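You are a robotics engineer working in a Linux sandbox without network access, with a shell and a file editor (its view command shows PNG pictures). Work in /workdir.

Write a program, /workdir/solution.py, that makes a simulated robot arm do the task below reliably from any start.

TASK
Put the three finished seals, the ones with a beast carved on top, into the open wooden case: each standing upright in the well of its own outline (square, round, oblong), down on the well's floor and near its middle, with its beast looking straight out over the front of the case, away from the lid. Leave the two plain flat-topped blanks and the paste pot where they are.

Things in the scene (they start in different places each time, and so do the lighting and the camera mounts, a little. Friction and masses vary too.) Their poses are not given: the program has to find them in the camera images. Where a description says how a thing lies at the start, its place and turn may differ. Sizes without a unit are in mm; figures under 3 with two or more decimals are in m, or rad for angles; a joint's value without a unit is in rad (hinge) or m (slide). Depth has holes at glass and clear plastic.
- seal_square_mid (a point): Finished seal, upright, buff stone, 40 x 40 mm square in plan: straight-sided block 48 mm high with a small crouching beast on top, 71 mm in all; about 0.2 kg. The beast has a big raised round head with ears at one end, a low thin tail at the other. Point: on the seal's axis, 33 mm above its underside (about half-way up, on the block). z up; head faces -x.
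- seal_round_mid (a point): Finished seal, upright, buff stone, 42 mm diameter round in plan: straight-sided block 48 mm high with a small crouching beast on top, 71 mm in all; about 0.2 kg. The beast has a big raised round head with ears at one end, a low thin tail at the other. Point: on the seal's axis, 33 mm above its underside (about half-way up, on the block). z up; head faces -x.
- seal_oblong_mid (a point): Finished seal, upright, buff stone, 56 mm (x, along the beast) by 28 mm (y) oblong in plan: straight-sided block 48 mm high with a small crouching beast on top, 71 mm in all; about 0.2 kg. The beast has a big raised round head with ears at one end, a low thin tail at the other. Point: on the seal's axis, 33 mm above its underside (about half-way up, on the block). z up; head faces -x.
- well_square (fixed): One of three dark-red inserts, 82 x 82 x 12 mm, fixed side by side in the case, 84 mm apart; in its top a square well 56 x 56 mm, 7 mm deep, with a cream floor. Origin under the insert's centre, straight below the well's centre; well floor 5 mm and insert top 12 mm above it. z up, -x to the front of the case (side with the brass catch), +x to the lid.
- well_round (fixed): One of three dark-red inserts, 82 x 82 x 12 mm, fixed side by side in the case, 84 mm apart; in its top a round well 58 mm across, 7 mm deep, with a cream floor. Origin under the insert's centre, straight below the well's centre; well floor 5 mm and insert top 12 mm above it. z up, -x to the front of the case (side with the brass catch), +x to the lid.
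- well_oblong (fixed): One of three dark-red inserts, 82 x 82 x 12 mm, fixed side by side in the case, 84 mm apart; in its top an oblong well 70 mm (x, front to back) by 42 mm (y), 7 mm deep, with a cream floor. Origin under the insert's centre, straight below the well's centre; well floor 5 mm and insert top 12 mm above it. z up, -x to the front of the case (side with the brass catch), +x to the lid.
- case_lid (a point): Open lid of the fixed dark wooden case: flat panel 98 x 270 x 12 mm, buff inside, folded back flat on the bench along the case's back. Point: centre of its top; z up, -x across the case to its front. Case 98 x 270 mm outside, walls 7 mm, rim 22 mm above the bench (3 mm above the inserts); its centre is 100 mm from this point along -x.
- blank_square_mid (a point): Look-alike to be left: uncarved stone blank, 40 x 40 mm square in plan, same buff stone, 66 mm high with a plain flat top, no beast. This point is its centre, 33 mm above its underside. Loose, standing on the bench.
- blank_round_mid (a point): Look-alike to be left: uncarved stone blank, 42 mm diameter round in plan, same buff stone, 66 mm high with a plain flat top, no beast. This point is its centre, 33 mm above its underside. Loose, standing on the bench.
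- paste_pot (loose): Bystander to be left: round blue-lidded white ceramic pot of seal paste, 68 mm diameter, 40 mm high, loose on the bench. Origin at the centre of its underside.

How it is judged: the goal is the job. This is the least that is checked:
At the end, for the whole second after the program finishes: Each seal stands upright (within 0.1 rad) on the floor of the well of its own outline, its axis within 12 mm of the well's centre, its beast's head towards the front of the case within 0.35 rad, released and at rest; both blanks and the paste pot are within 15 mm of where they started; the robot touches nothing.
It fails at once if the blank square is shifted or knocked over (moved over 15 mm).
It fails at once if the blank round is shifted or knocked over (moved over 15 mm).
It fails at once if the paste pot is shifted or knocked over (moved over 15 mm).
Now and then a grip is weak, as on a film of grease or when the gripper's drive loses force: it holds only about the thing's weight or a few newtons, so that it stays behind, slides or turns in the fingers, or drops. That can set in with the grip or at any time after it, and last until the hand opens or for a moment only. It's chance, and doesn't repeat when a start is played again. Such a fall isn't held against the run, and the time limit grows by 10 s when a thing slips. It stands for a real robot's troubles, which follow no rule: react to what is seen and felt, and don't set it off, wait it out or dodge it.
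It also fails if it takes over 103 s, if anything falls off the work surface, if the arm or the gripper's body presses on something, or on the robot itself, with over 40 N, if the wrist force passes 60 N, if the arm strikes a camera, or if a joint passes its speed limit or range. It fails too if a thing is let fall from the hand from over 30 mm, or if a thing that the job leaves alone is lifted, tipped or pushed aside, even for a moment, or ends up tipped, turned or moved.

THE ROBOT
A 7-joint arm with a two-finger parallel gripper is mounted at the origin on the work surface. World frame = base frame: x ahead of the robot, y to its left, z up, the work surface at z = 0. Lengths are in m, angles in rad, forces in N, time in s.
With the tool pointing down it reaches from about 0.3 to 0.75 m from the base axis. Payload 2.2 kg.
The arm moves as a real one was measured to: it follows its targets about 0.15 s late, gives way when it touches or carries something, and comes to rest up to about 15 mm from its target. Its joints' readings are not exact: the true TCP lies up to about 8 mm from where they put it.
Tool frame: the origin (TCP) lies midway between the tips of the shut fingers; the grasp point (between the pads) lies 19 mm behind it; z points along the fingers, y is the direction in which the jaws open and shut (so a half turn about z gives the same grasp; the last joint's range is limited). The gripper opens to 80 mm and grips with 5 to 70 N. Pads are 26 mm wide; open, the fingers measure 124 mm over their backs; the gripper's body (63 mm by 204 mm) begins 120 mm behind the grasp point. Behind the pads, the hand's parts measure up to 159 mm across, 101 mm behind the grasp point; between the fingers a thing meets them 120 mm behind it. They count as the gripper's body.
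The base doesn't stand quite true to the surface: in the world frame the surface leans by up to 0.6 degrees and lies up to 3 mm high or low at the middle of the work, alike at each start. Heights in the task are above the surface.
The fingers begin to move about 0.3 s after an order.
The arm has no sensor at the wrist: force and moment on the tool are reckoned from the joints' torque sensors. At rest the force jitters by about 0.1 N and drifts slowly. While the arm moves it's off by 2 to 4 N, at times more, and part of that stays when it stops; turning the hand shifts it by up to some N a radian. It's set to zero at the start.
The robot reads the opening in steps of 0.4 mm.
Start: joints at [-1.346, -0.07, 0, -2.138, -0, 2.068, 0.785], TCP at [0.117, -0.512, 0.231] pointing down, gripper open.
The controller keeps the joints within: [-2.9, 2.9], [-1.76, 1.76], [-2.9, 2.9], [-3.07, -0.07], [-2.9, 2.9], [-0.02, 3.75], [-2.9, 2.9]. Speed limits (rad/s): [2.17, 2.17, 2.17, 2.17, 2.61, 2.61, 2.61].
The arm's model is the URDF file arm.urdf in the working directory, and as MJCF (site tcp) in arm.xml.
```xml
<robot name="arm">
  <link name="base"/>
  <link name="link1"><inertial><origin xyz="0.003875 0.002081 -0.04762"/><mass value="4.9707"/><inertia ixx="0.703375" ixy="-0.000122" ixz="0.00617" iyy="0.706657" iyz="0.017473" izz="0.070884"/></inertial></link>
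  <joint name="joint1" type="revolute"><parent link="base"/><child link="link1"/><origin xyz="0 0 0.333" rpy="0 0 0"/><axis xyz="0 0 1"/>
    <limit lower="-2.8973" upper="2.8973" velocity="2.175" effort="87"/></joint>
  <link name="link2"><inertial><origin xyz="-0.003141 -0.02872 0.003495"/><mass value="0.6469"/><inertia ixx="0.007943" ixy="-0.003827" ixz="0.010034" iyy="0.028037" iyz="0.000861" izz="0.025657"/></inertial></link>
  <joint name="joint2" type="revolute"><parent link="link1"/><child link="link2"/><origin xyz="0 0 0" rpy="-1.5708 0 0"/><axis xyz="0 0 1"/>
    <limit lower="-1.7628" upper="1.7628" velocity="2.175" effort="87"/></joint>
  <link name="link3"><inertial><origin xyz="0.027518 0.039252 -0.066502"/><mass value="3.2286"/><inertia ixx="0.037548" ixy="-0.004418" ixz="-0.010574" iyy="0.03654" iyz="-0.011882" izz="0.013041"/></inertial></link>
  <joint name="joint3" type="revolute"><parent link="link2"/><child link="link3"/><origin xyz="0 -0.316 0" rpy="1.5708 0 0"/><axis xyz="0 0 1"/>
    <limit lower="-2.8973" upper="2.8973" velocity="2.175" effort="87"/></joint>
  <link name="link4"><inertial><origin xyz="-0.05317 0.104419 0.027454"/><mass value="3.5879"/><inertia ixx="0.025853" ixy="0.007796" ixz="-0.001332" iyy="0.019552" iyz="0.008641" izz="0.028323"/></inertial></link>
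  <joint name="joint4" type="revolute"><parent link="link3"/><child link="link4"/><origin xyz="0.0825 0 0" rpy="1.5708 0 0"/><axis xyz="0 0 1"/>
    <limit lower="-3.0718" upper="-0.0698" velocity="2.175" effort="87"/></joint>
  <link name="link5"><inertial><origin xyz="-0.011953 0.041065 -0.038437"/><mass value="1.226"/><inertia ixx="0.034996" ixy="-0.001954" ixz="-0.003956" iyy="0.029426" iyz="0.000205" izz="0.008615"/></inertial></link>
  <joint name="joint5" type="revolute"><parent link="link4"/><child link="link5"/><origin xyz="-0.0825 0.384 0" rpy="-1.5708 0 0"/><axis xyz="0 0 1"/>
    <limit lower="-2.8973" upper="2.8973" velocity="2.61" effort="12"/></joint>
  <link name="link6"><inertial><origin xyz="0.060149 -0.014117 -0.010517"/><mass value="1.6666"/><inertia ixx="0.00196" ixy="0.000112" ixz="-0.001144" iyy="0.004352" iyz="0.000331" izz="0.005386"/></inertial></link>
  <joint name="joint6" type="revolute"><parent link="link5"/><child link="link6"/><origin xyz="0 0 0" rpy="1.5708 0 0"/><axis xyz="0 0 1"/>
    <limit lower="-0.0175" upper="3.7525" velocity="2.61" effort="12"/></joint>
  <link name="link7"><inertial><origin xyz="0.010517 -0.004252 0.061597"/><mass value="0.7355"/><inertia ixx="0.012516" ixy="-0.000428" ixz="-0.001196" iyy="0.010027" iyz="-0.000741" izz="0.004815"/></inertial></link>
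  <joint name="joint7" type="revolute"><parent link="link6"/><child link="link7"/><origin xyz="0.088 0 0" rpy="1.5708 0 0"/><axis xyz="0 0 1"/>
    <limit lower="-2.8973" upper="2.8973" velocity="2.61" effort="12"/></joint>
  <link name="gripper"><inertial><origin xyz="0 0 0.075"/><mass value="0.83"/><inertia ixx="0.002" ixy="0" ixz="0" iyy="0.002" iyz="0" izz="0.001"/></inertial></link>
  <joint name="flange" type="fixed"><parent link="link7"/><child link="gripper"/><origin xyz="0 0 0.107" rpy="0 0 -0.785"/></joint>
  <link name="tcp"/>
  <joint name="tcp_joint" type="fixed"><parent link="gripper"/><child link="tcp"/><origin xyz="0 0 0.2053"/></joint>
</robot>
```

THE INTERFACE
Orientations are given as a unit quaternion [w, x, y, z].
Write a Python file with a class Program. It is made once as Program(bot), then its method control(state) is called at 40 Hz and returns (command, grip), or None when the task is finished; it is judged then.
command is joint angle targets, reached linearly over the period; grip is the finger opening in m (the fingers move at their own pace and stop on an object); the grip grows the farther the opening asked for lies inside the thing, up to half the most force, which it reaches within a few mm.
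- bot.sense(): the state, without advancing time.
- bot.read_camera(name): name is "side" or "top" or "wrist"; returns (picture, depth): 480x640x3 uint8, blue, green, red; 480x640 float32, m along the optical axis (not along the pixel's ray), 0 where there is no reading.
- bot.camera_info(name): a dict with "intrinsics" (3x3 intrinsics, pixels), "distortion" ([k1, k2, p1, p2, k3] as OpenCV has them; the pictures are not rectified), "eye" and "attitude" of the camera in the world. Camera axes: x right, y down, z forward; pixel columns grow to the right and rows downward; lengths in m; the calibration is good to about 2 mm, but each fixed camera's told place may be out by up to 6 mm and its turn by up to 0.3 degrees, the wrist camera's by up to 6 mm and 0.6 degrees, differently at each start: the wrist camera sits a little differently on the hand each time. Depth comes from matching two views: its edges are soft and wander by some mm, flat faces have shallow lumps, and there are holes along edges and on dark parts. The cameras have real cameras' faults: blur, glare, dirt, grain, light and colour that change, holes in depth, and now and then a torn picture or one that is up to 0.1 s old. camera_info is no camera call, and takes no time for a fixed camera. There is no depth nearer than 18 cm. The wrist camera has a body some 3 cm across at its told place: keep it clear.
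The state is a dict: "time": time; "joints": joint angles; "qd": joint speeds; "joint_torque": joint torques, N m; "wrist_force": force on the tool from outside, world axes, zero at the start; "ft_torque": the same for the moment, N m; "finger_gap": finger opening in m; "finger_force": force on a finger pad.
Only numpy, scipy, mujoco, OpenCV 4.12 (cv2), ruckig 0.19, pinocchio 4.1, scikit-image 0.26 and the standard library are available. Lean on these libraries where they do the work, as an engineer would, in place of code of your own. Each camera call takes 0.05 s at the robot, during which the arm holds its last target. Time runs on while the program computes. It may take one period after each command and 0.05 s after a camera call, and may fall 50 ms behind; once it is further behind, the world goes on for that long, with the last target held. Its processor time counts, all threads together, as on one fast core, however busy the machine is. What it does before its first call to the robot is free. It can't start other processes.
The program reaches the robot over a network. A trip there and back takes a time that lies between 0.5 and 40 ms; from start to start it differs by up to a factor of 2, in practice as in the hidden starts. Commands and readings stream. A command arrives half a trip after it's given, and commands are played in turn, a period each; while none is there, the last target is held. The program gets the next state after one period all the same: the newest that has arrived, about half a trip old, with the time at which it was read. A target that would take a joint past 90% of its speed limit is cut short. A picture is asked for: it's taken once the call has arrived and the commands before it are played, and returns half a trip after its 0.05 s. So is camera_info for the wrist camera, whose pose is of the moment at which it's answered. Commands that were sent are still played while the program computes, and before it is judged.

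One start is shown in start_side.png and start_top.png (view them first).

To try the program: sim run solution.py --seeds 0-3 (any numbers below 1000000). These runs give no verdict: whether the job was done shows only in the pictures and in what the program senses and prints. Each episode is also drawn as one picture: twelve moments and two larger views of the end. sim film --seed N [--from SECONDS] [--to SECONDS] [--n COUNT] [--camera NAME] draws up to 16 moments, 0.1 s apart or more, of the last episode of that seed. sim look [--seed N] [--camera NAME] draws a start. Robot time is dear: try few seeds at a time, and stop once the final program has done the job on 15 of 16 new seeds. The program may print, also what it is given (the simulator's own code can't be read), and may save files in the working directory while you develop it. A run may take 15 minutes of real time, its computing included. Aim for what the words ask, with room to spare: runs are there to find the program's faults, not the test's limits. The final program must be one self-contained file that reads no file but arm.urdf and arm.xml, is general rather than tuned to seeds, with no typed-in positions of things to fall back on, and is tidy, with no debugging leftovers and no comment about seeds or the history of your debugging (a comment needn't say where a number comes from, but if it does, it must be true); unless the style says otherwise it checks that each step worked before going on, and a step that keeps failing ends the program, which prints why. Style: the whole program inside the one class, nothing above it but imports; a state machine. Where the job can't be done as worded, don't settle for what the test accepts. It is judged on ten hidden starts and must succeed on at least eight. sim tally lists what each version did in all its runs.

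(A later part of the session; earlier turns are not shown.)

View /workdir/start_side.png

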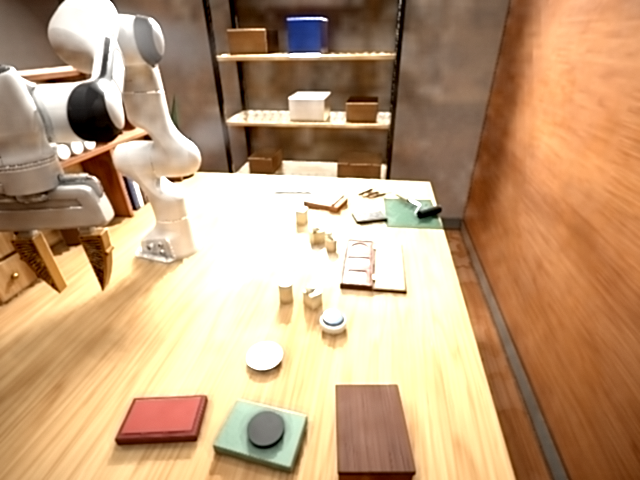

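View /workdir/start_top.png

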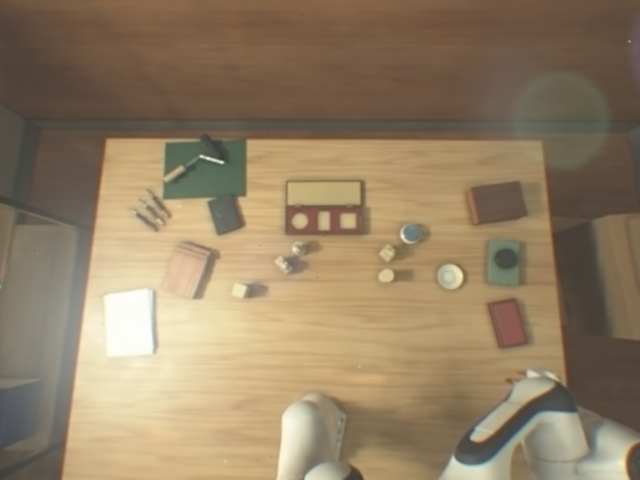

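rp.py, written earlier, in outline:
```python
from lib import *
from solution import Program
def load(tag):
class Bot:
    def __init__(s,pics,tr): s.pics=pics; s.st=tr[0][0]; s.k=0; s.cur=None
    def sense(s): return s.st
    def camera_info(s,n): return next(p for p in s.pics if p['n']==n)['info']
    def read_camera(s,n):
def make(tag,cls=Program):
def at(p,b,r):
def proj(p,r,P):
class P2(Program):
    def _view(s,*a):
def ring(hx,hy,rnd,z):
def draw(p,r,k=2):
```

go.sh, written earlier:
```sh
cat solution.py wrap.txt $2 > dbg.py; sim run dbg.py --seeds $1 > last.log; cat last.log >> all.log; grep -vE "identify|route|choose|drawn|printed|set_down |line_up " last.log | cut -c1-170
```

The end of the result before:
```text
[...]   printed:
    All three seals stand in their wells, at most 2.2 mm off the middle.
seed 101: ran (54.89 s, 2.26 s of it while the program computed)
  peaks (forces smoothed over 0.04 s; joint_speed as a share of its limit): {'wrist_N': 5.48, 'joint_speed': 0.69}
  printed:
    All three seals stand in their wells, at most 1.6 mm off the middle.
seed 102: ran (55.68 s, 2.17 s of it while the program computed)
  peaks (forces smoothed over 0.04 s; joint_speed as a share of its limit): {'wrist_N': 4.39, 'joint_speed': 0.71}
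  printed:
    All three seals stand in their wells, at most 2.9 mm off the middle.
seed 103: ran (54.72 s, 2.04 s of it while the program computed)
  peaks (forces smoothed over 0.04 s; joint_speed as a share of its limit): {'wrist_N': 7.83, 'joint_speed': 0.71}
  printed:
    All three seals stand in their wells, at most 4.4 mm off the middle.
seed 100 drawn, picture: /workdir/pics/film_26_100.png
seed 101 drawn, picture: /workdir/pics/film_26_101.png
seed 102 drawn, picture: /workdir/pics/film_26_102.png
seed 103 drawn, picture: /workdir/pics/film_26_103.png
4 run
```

```bash
cd /workdir; sim run solution.py --seeds 104-109 | grep -v printed; sim film --seed 103 --camera top --n 16
```

```text
seed 104: ran (55.9 s, 2.42 s of it while the program computed)
  peaks (forces smoothed over 0.04 s; joint_speed as a share of its limit): {'wrist_N': 6.15, 'joint_speed': 0.71}
    All three seals stand in their wells, at most 3.1 mm off the middle.
seed 105: ran (55.74 s, 1.62 s of it while the program computed)
  peaks (forces smoothed over 0.04 s; joint_speed as a share of its limit): {'wrist_N': 7.07, 'joint_speed': 0.59}
    All three seals stand in their wells, at most 2.0 mm off the middle.
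seed 106: ran (55.02 s, 1.9 s of it while the program computed)
  peaks (forces smoothed over 0.04 s; joint_speed as a share of its limit): {'wrist_N': 4.19, 'joint_speed': 0.71}
    All three seals stand in their wells, at most 2.1 mm off the middle.
seed 107: ran (56.57 s, 1.87 s of it while the program computed)
  peaks (forces smoothed over 0.04 s; joint_speed as a share of its limit): {'wrist_N': 6.65, 'joint_speed': 0.68}
    All three seals stand in their wells, at most 2.4 mm off the middle.
seed 108: ran (57.99 s, 2.26 s of it while the program computed)
  peaks (forces smoothed over 0.04 s; joint_speed as a share of its limit): {'wrist_N': 5.83, 'joint_speed': 0.69}
    All three seals stand in their wells, at most 3.5 mm off the middle.
seed 109: ran (50.43 s, 1.95 s of it while the program computed)
  peaks (forces smoothed over 0.04 s; joint_speed as a share of its limit): {'wrist_N': 4.87, 'joint_speed': 0.72}
    All three seals stand in their wells, at most 1.7 mm off the middle.
seed 104 drawn, picture: /workdir/pics/film_32_104.png
seed 105 drawn, picture: /workdir/pics/film_32_105.png
seed 106 drawn, picture: /workdir/pics/film_32_106.png
seed 107 drawn, picture: /workdir/pics/film_32_107.png
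seed 108 drawn, picture: /workdir/pics/film_32_108.png
seed 109 drawn, picture: /workdir/pics/film_32_109.png
6 run
picture: /workdir/pics/part_1_103.png
```

```bash
cd /workdir; sim run solution.py --seeds 110-115 | grep -v printed
```

View /workdir/pics/part_1_103.png

```text
seed 110: ran (52.9 s, 2.49 s of it while the program computed)
  peaks (forces smoothed over 0.04 s; joint_speed as a share of its limit): {'wrist_N': 4.94, 'joint_speed': 0.6}
    All three seals stand in their wells, at most 1.7 mm off the middle.
seed 111: ran (55.0 s, 2.72 s of it while the program computed)
  peaks (forces smoothed over 0.04 s; joint_speed as a share of its limit): {'wrist_N': 4.54, 'joint_speed': 0.68}
    All three seals stand in their wells, at most 2.9 mm off the middle.
seed 112: ran (54.34 s, 2.04 s of it while the program computed)
  peaks (forces smoothed over 0.04 s; joint_speed as a share of its limit): {'wrist_N': 6.15, 'joint_speed': 0.72}
    All three seals stand in their wells, at most 1.0 mm off the middle.
seed 113: ran (54.13 s, 2.86 s of it while the program computed)
  peaks (forces smoothed over 0.04 s; joint_speed as a share of its limit): {'wrist_N': 4.96, 'joint_speed': 0.71}
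    All three seals stand in their wells, at most 2.2 mm off the middle.
seed 114: ran (52.65 s, 1.86 s of it while the program computed)
  peaks (forces smoothed over 0.04 s; joint_speed as a share of its limit): {'wrist_N': 6.6, 'joint_speed': 0.54}
    All three seals stand in their wells, at most 2.7 mm off the middle.
seed 115: ran (53.48 s, 1.83 s of it while the program computed)
  peaks (forces smoothed over 0.04 s; joint_speed as a share of its limit): {'wrist_N': 4.07, 'joint_speed': 0.71}
    All three seals stand in their wells, at most 3.0 mm off the middle.
seed 110 drawn, picture: /workdir/pics/film_38_110.png
seed 111 drawn, picture: /workdir/pics/film_38_111.png
seed 112 drawn, picture: /workdir/pics/film_38_112.png
seed 113 drawn, picture: /workdir/pics/film_38_113.png
seed 114 drawn, picture: /workdir/pics/film_38_114.png
seed 115 drawn, picture: /workdir/pics/film_38_115.png
6 run
```

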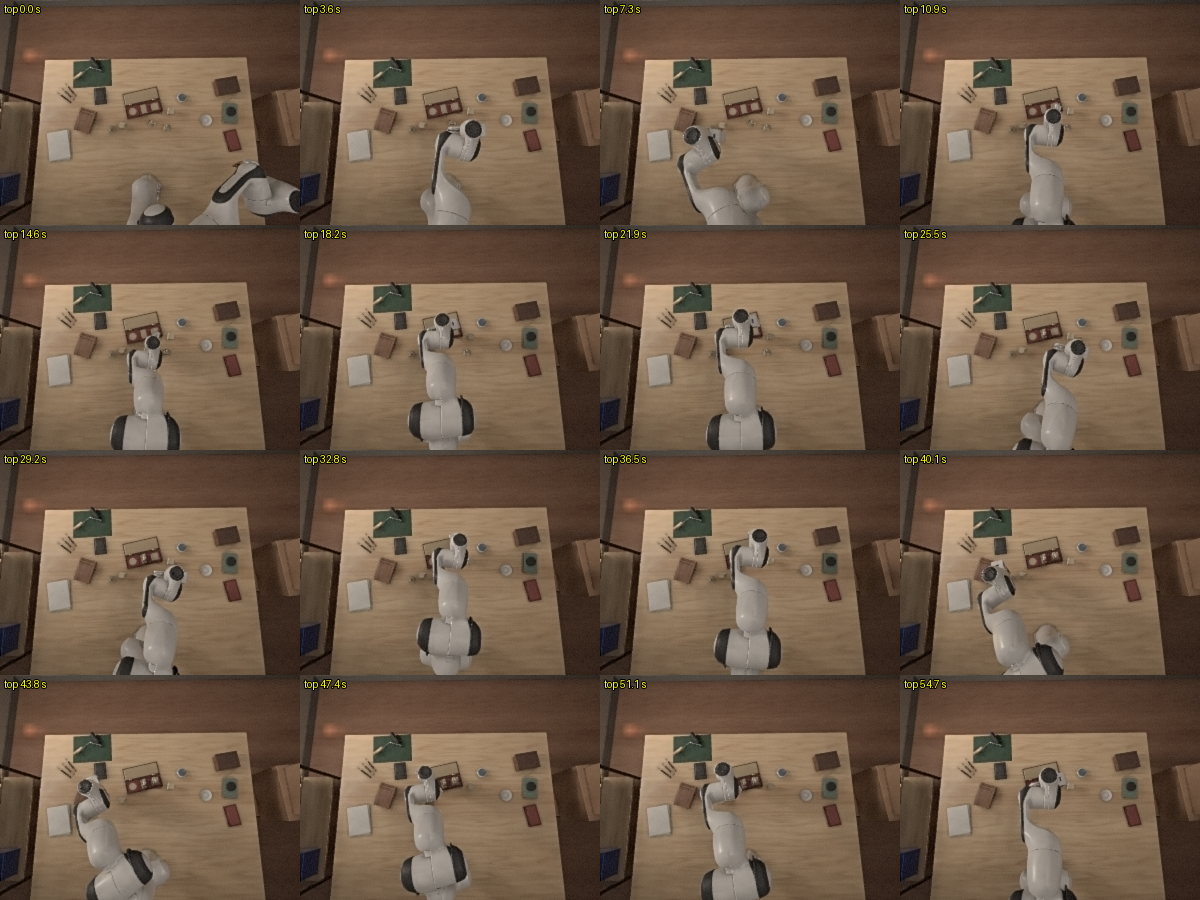

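```bash
cd /workdir; python - <<'E'
import cv2,glob,numpy as np
t=[];u=[]
for s in range(100,116):
    im=cv2.imread(glob.glob(f'pics/film_*_{s}.png')[0]); w=im[675:975,60:560].copy(); cv2.putText(w,str(s),(5,290),0,.8,(0,255,255),2); t.append(w)
    a=cv2.resize(im[75:185,80:220],None,fx=1.75,fy=1.75,interpolation=cv2.INTER_CUBIC); b=cv2.resize(im[525:635,980:1120],None,fx=1.75,fy=1.75,interpolation=cv2.INTER_CUBIC)
    u.append(cv2.copyMakeBorder(np.hstack([a,b]),4,4,4,4,0))
cv2.imwrite('m.png',np.vstack([np.hstack(t[i:i+4]) for i in range(0,16,4)]))
cv2.imwrite('m2.png',np.vstack([np.hstack(u[i:i+4]) for i in range(0,16,4)]))
E
cat > mock.py <<'E'
from rp import *
def trial(event,when,lasting):
    p,b,pics=make('1799224720_390',P2); r=next(r for r in pics if r['state']=='line_up'); at(p,b,r); a=next(x for x in pics if x['state']=='aim'); at(p,b,a)
    p.plan=p._plan_grasp(p.seal); p.pose=p.plan.pose.copy(); p.joint_goal=p._inverse(p.pose,np.array(a['st']['joints']),20)[0]; p.past_goals.extend([p.joint_goal]*4)
    st=lambda **k: dict(dict(joints=p.past_goals[0],qd=np.zeros(7),wrist_force=np.zeros(3),finger_gap=p.plan.width-.002,finger_force=35.),**k)
    p.sensed=st(); p.in_hand=p._held_pose(p.stones[p.seal],*p._actual_frame()); p.grip=p.plan.width-.008
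    for k in('check','search','line_up'): del p.states[k]
    p.state='lift'; p.steps=p._lift(); seq=[]; n=0
    while True:
        k={}
        if when<=n<when+(10**6 if lasting else 2): k=dict(finger_force=7.) if event=='weak' else dict(finger_force=0.,finger_gap=p.grip)
        if p.grip>p.plan.width: k=dict(finger_gap=p.grip,finger_force=0.)
        elif event=='weak': k['wrist_force']=np.array([0,0,max(0,.019-p.pose[2])*2000])
        if p.control(st(**k)) is None: break
        n+=1
        if not seq or seq[-1]!=p.state: seq.append(p.state)
    print(event,when,lasting,seq,'->',p.state,n/40,p.target.pos)
for a in [('weak',10,1),('weak',45,0),('weak',55,1),('weak',85,1),('drop',15,1),('drop',60,1)]: trial(*a)
E
python mock.py; sim tally | tail -8; python -m pyflakes solution.py 2>&1 | head -3; grep -n -i "seed\|debug" solution.py
```

View /workdir/m.png

View /workdir/m2.png

```text
The grip on the round seal is in doubt; putting it down to grip it anew.
weak 10 1 ['lift', 'let_go'] -> search 3.975 [ 0.616  -0.0777  0.012 ]
The grip on the round seal has weakened; making for the nearest safe place.
weak 45 0 ['lift', 'carry', 'set_down'] -> check 5.575 [ 0.4892 -0.0673  0.    ]
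The grip on the round seal has weakened; making for the nearest safe place.
weak 55 1 ['lift', 'carry'] -> line_up 2.825 [ 0.616  -0.0777  0.012 ]
The grip on the round seal has weakened; making for the nearest safe place.
weak 85 1 ['lift', 'carry'] -> line_up 2.325 [ 0.616  -0.0777  0.012 ]
The grip on the round seal is in doubt; putting it down to grip it anew.
drop 15 1 ['lift', 'let_go'] -> search 2.15 [ 0.616  -0.0777  0.012 ]
The grip on the round seal is in doubt; putting it down to grip it anew.
drop 60 1 ['lift', 'carry', 'let_go'] -> search 3.45 [ 0.616  -0.0777  0.012 ]
version 2, dbg.py: 2 runs, on seeds 0-1; peak wrist force 2 N, highest fall 0 mm, largest shift of a thing to be left alone 0 mm
version 3, dbg.py: 2 runs, on seeds 0-1; peak wrist force 6 N, highest fall 0 mm, largest shift of a thing to be left alone 0 mm
version 4, dbg.py: 4 runs, on seeds 2-5; peak wrist force 7 N, highest fall 0 mm, largest shift of a thing to be left alone 3 mm
version 5, dbg.py: 4 runs, on seeds 6-9; peak wrist force 9 N, highest fall 7 mm, largest shift of a thing to be left alone 0 mm
version 6, dbg.py: 3 runs, on seeds 10-12; peak wrist force 10 N, highest fall 6 mm, largest shift of a thing to be left alone 0 mm
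version 7, dbg.py: 2 runs, on seeds 13-14; peak wrist force 11 N, highest fall 4 mm, largest shift of a thing to be left alone 0 mm
version 8, dbg.py: 2 runs, on seeds 15-16; peak wrist force 8 N, highest fall 5 mm, largest shift of a thing to be left alone 0 mm
version 9, solution.py as it stands: 16 runs, on seeds 100-115; peak wrist force 8 N, highest fall 0 mm, largest shift of a thing to be left alone 0 mm
```

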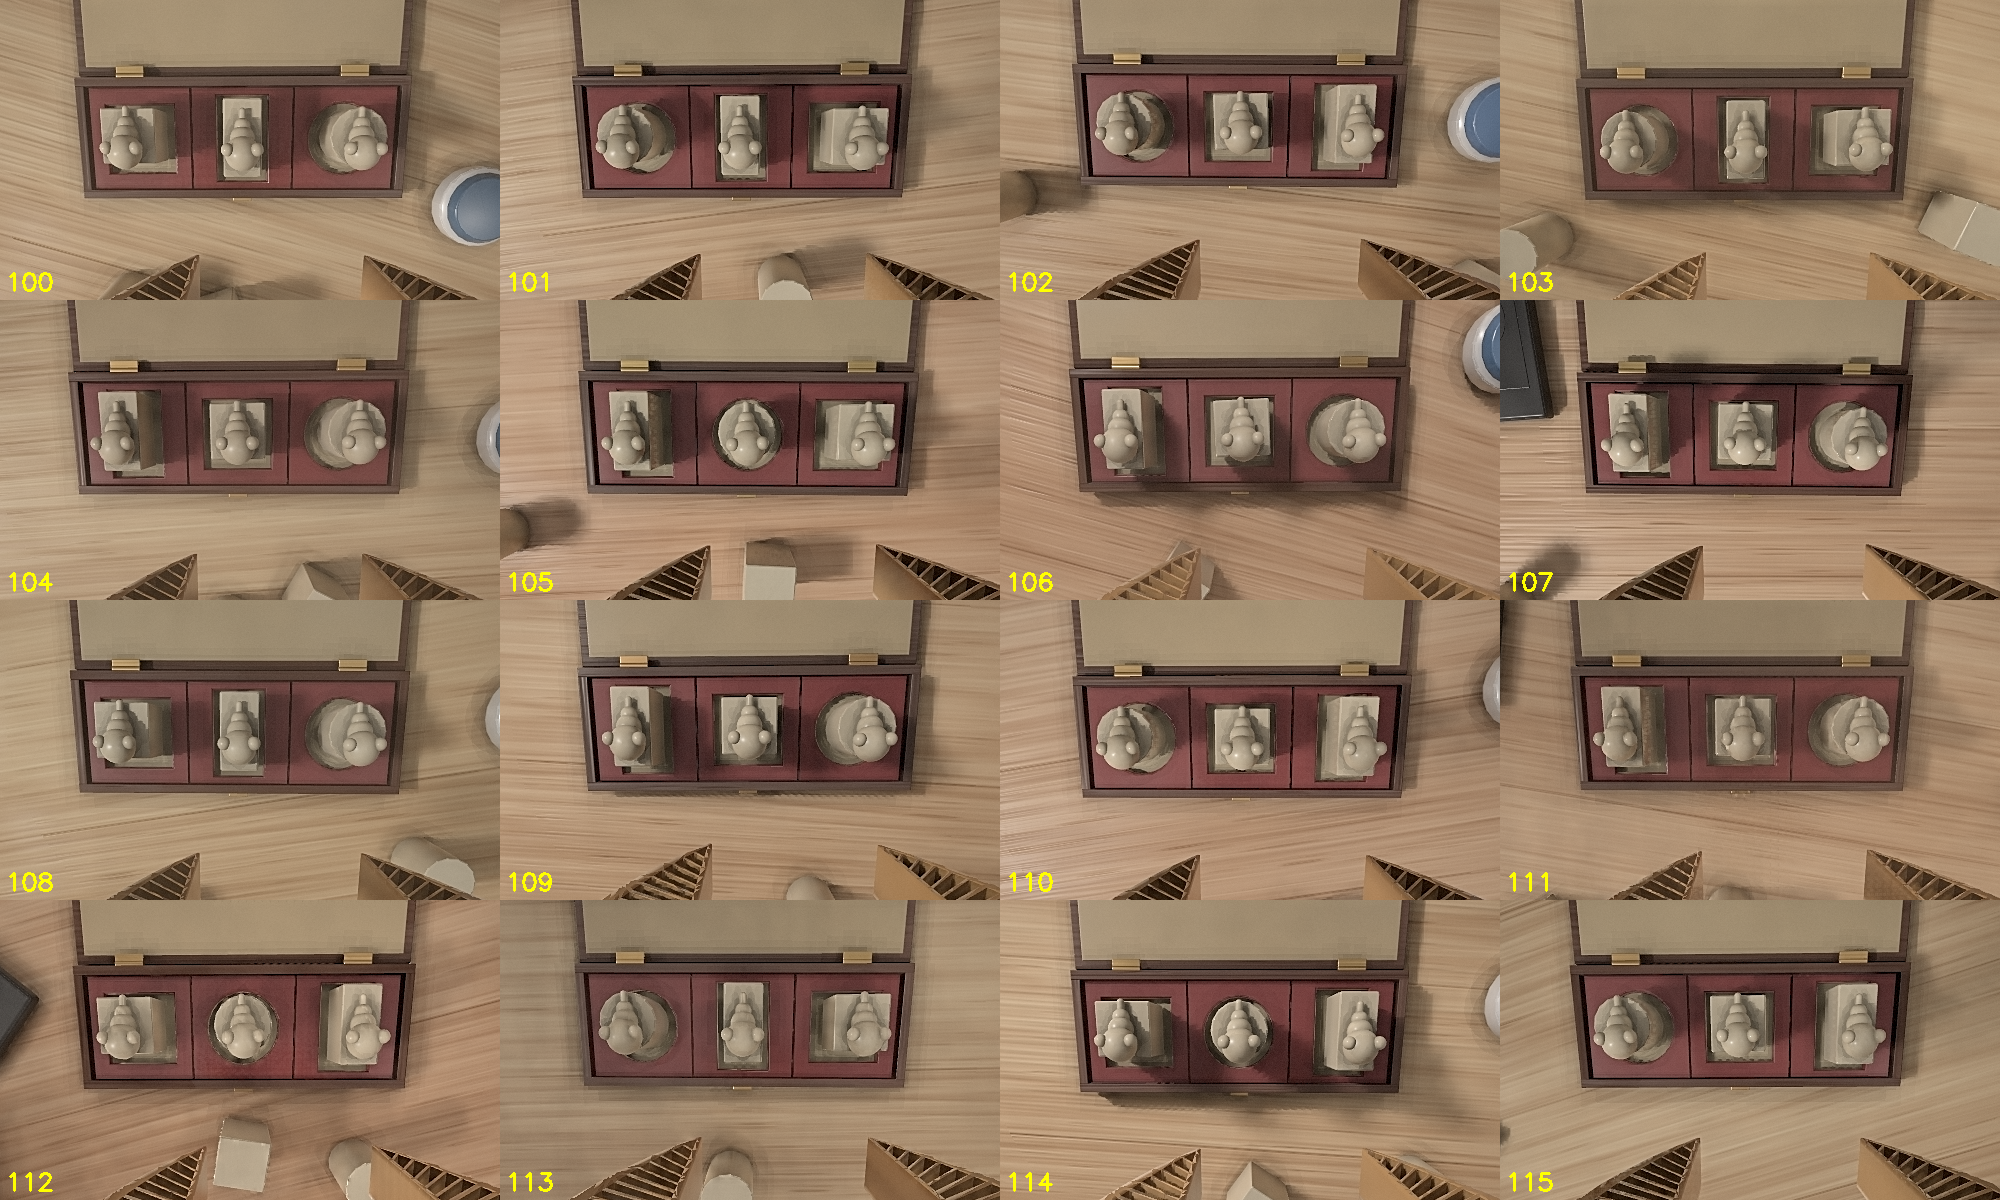

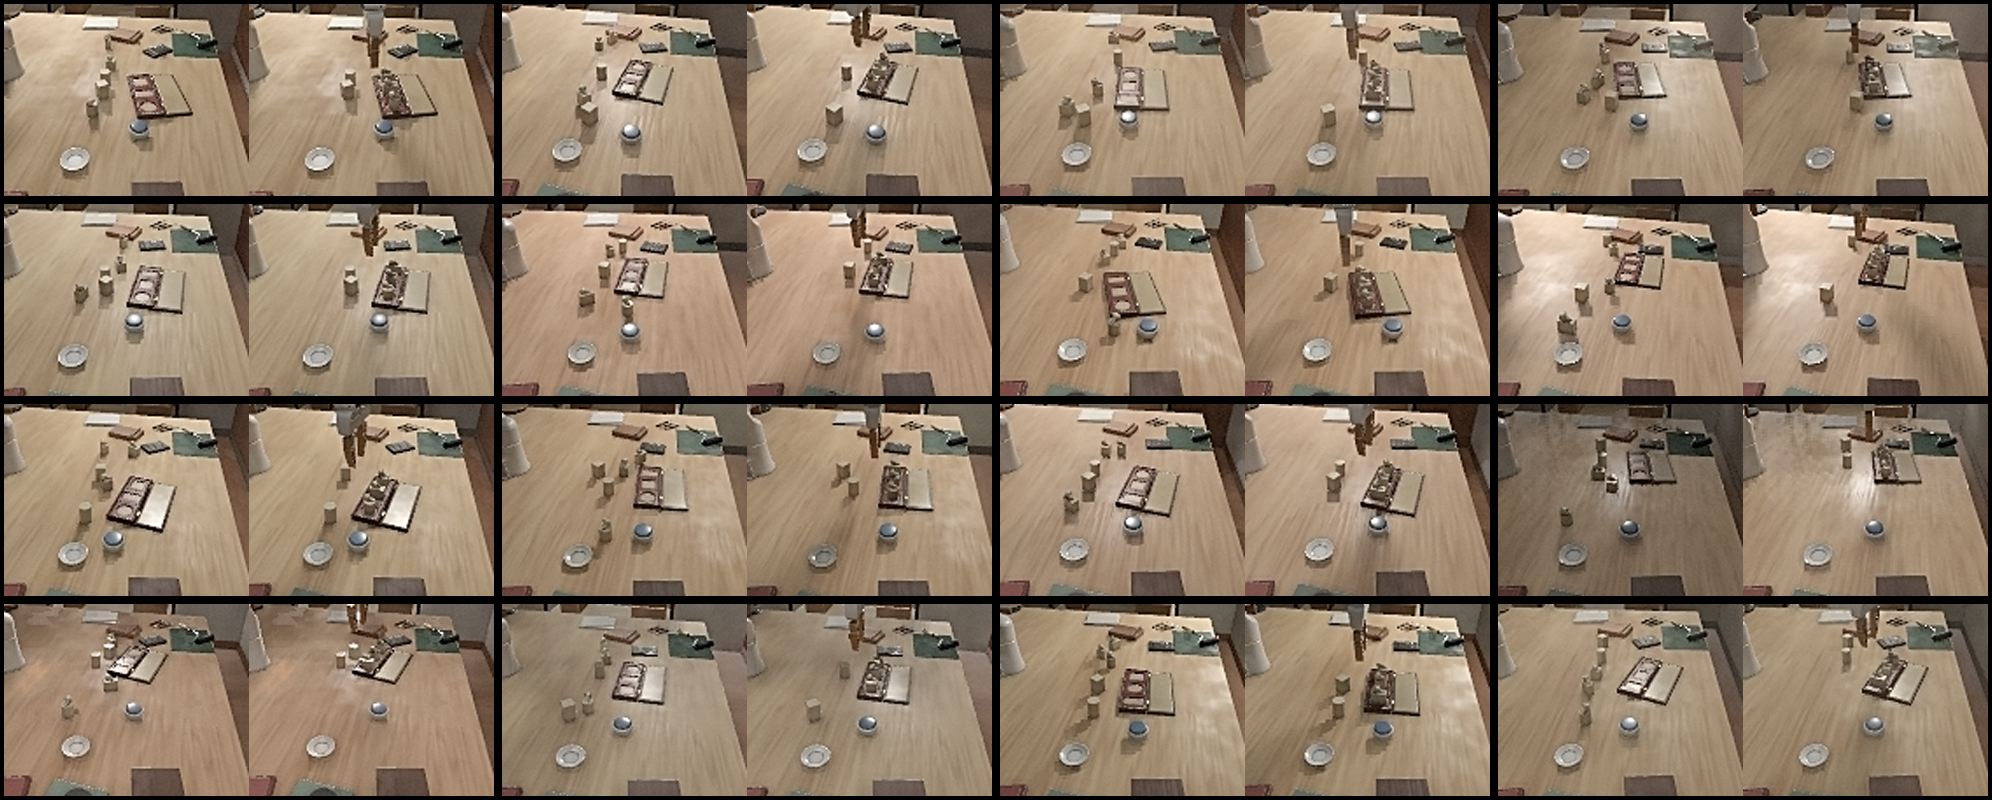

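```bash
cd /workdir; cat > v10.py <<'E'
from rp import *
for f in sorted(glob.glob('data/r1799223772*.pk')):
    pics,tr=pickle.load(open(f,'rb')); b=Bot(pics,tr); p=P2(b)
    try: next(p._survey())
    except StopIteration: pass
    p.clutter=p.clutter+[-.004,-.008,0]
    print(f)
    for i,r in enumerate(pics):
        if r['state']!='aim': continue
        v=at(p,b,r); n=p.seal; m=p._middle(p.stones[n]); p.pose=next(x[2] for x in tr if x[0]['time']>=r['st']['time']).copy()
        p.stones[n]=p._fit_stone(v,m[:2],[n],True)[n][1]; d=p._middle(p.stones[n])-m; p._shift_neighbours(d); g=p._plan_grasp(n)
        old=next(x for x in tr if x[0]['time']>r['st']['time'] and x[1]=='carry'); ob=p._obstacles(n)
        op=min(x[4] for x in tr if r['st']['time']+.5<x[0]['time']<r['st']['time']+1)
        seg=[x for x in tr if r['st']['time']<x[0]['time']<old[0]['time']]
        k=min((k for k in p.stones if k!=n),key=lambda k:np.linalg.norm(p.stones[k].pos-p.stones[n].pos))
        print('  ',n,'nearest',k,round(np.linalg.norm(p.stones[k].pos-p.stones[n].pos),3),'| old yaw %.2f open %.3f clear %.4f'%(old[2][3],op,min(p._hand_clearance(np.r_[x[3][0],x[2][3:]],x[0]['finger_gap'],ob) for x in seg[::3])),'| new yaw %.2f z %.3f open %.3f clear %.4f'%(g.pose[3],g.pose[2],g.opening,p._hand_clearance(g.pose,g.opening,ob)))
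E
python v10.py
```

```text
data/r1799223772_13162.pk
   round nearest round blank 0.077 | old yaw -1.29 open 0.064 clear 0.0195 | new yaw -1.29 z 0.018 open 0.064 clear 0.0199
   oblong nearest square 0.118 | old yaw 0.88 open 0.050 clear 0.0700 | new yaw 0.88 z 0.018 open 0.050 clear 0.0702
   square nearest square blank 0.174 | old yaw 1.30 open 0.062 clear 0.1323 | new yaw 1.31 z 0.018 open 0.062 clear 0.1320
data/r1799223772_13164.pk
   round nearest square 0.099 | old yaw -0.02 open 0.064 clear 0.0207 | new yaw -0.02 z 0.018 open 0.064 clear 0.0214
   square nearest round 0.176 | old yaw 0.08 open 0.062 clear 0.0857 | new yaw 0.08 z 0.018 open 0.062 clear 0.0877
   oblong nearest round blank 0.123 | old yaw 0.60 open 0.050 clear 0.0517 | new yaw 0.62 z 0.018 open 0.050 clear 0.0531
   oblong nearest round blank 0.126 | old yaw 0.60 open 0.050 clear 0.0559 | new yaw 0.60 z 0.018 open 0.050 clear 0.0564
data/r1799223772_13165.pk
   square nearest round blank 0.084 | old yaw 1.68 open 0.062 clear 0.0502 | new yaw 1.68 z 0.018 open 0.062 clear 0.0497
   round nearest square 0.144 | old yaw 0.15 open 0.064 clear 0.0484 | new yaw 0.15 z 0.018 open 0.064 clear 0.0507
   oblong nearest square blank 0.069 | old yaw -1.06 open 0.042 clear 0.0029 | new yaw 0.51 z 0.018 open 0.078 clear 0.0325
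data/r1799223772_13166.pk
   square nearest round 0.118 | old yaw -0.20 open 0.062 clear 0.0436 | new yaw -0.21 z 0.018 open 0.062 clear 0.0441
   round nearest round blank 0.143 | old yaw 0.12 open 0.064 clear 0.0661 | new yaw 0.13 z 0.019 open 0.064 clear 0.0664
   oblong nearest round blank 0.268 | old yaw -1.34 open 0.050 clear 0.0163 | new yaw -1.35 z 0.018 open 0.050 clear 0.0181
```

```bash
cd /workdir; rm -rf data __pycache__ v*.py w?.png m.png m2.png lib.py off.py osim.py id.py rp.py tr.py mock.py probe.py dbg.py go.sh *.txt *.log; ls; sim tally | tail -1
```

```text
arm.urdf
arm.xml
pics
solution.py
start_side.png
start_top.png
version 9, solution.py as it stands: 16 runs, on seeds 100-115; peak wrist force 8 N, highest fall 0 mm, largest shift of a thing to be left alone 0 mm
```

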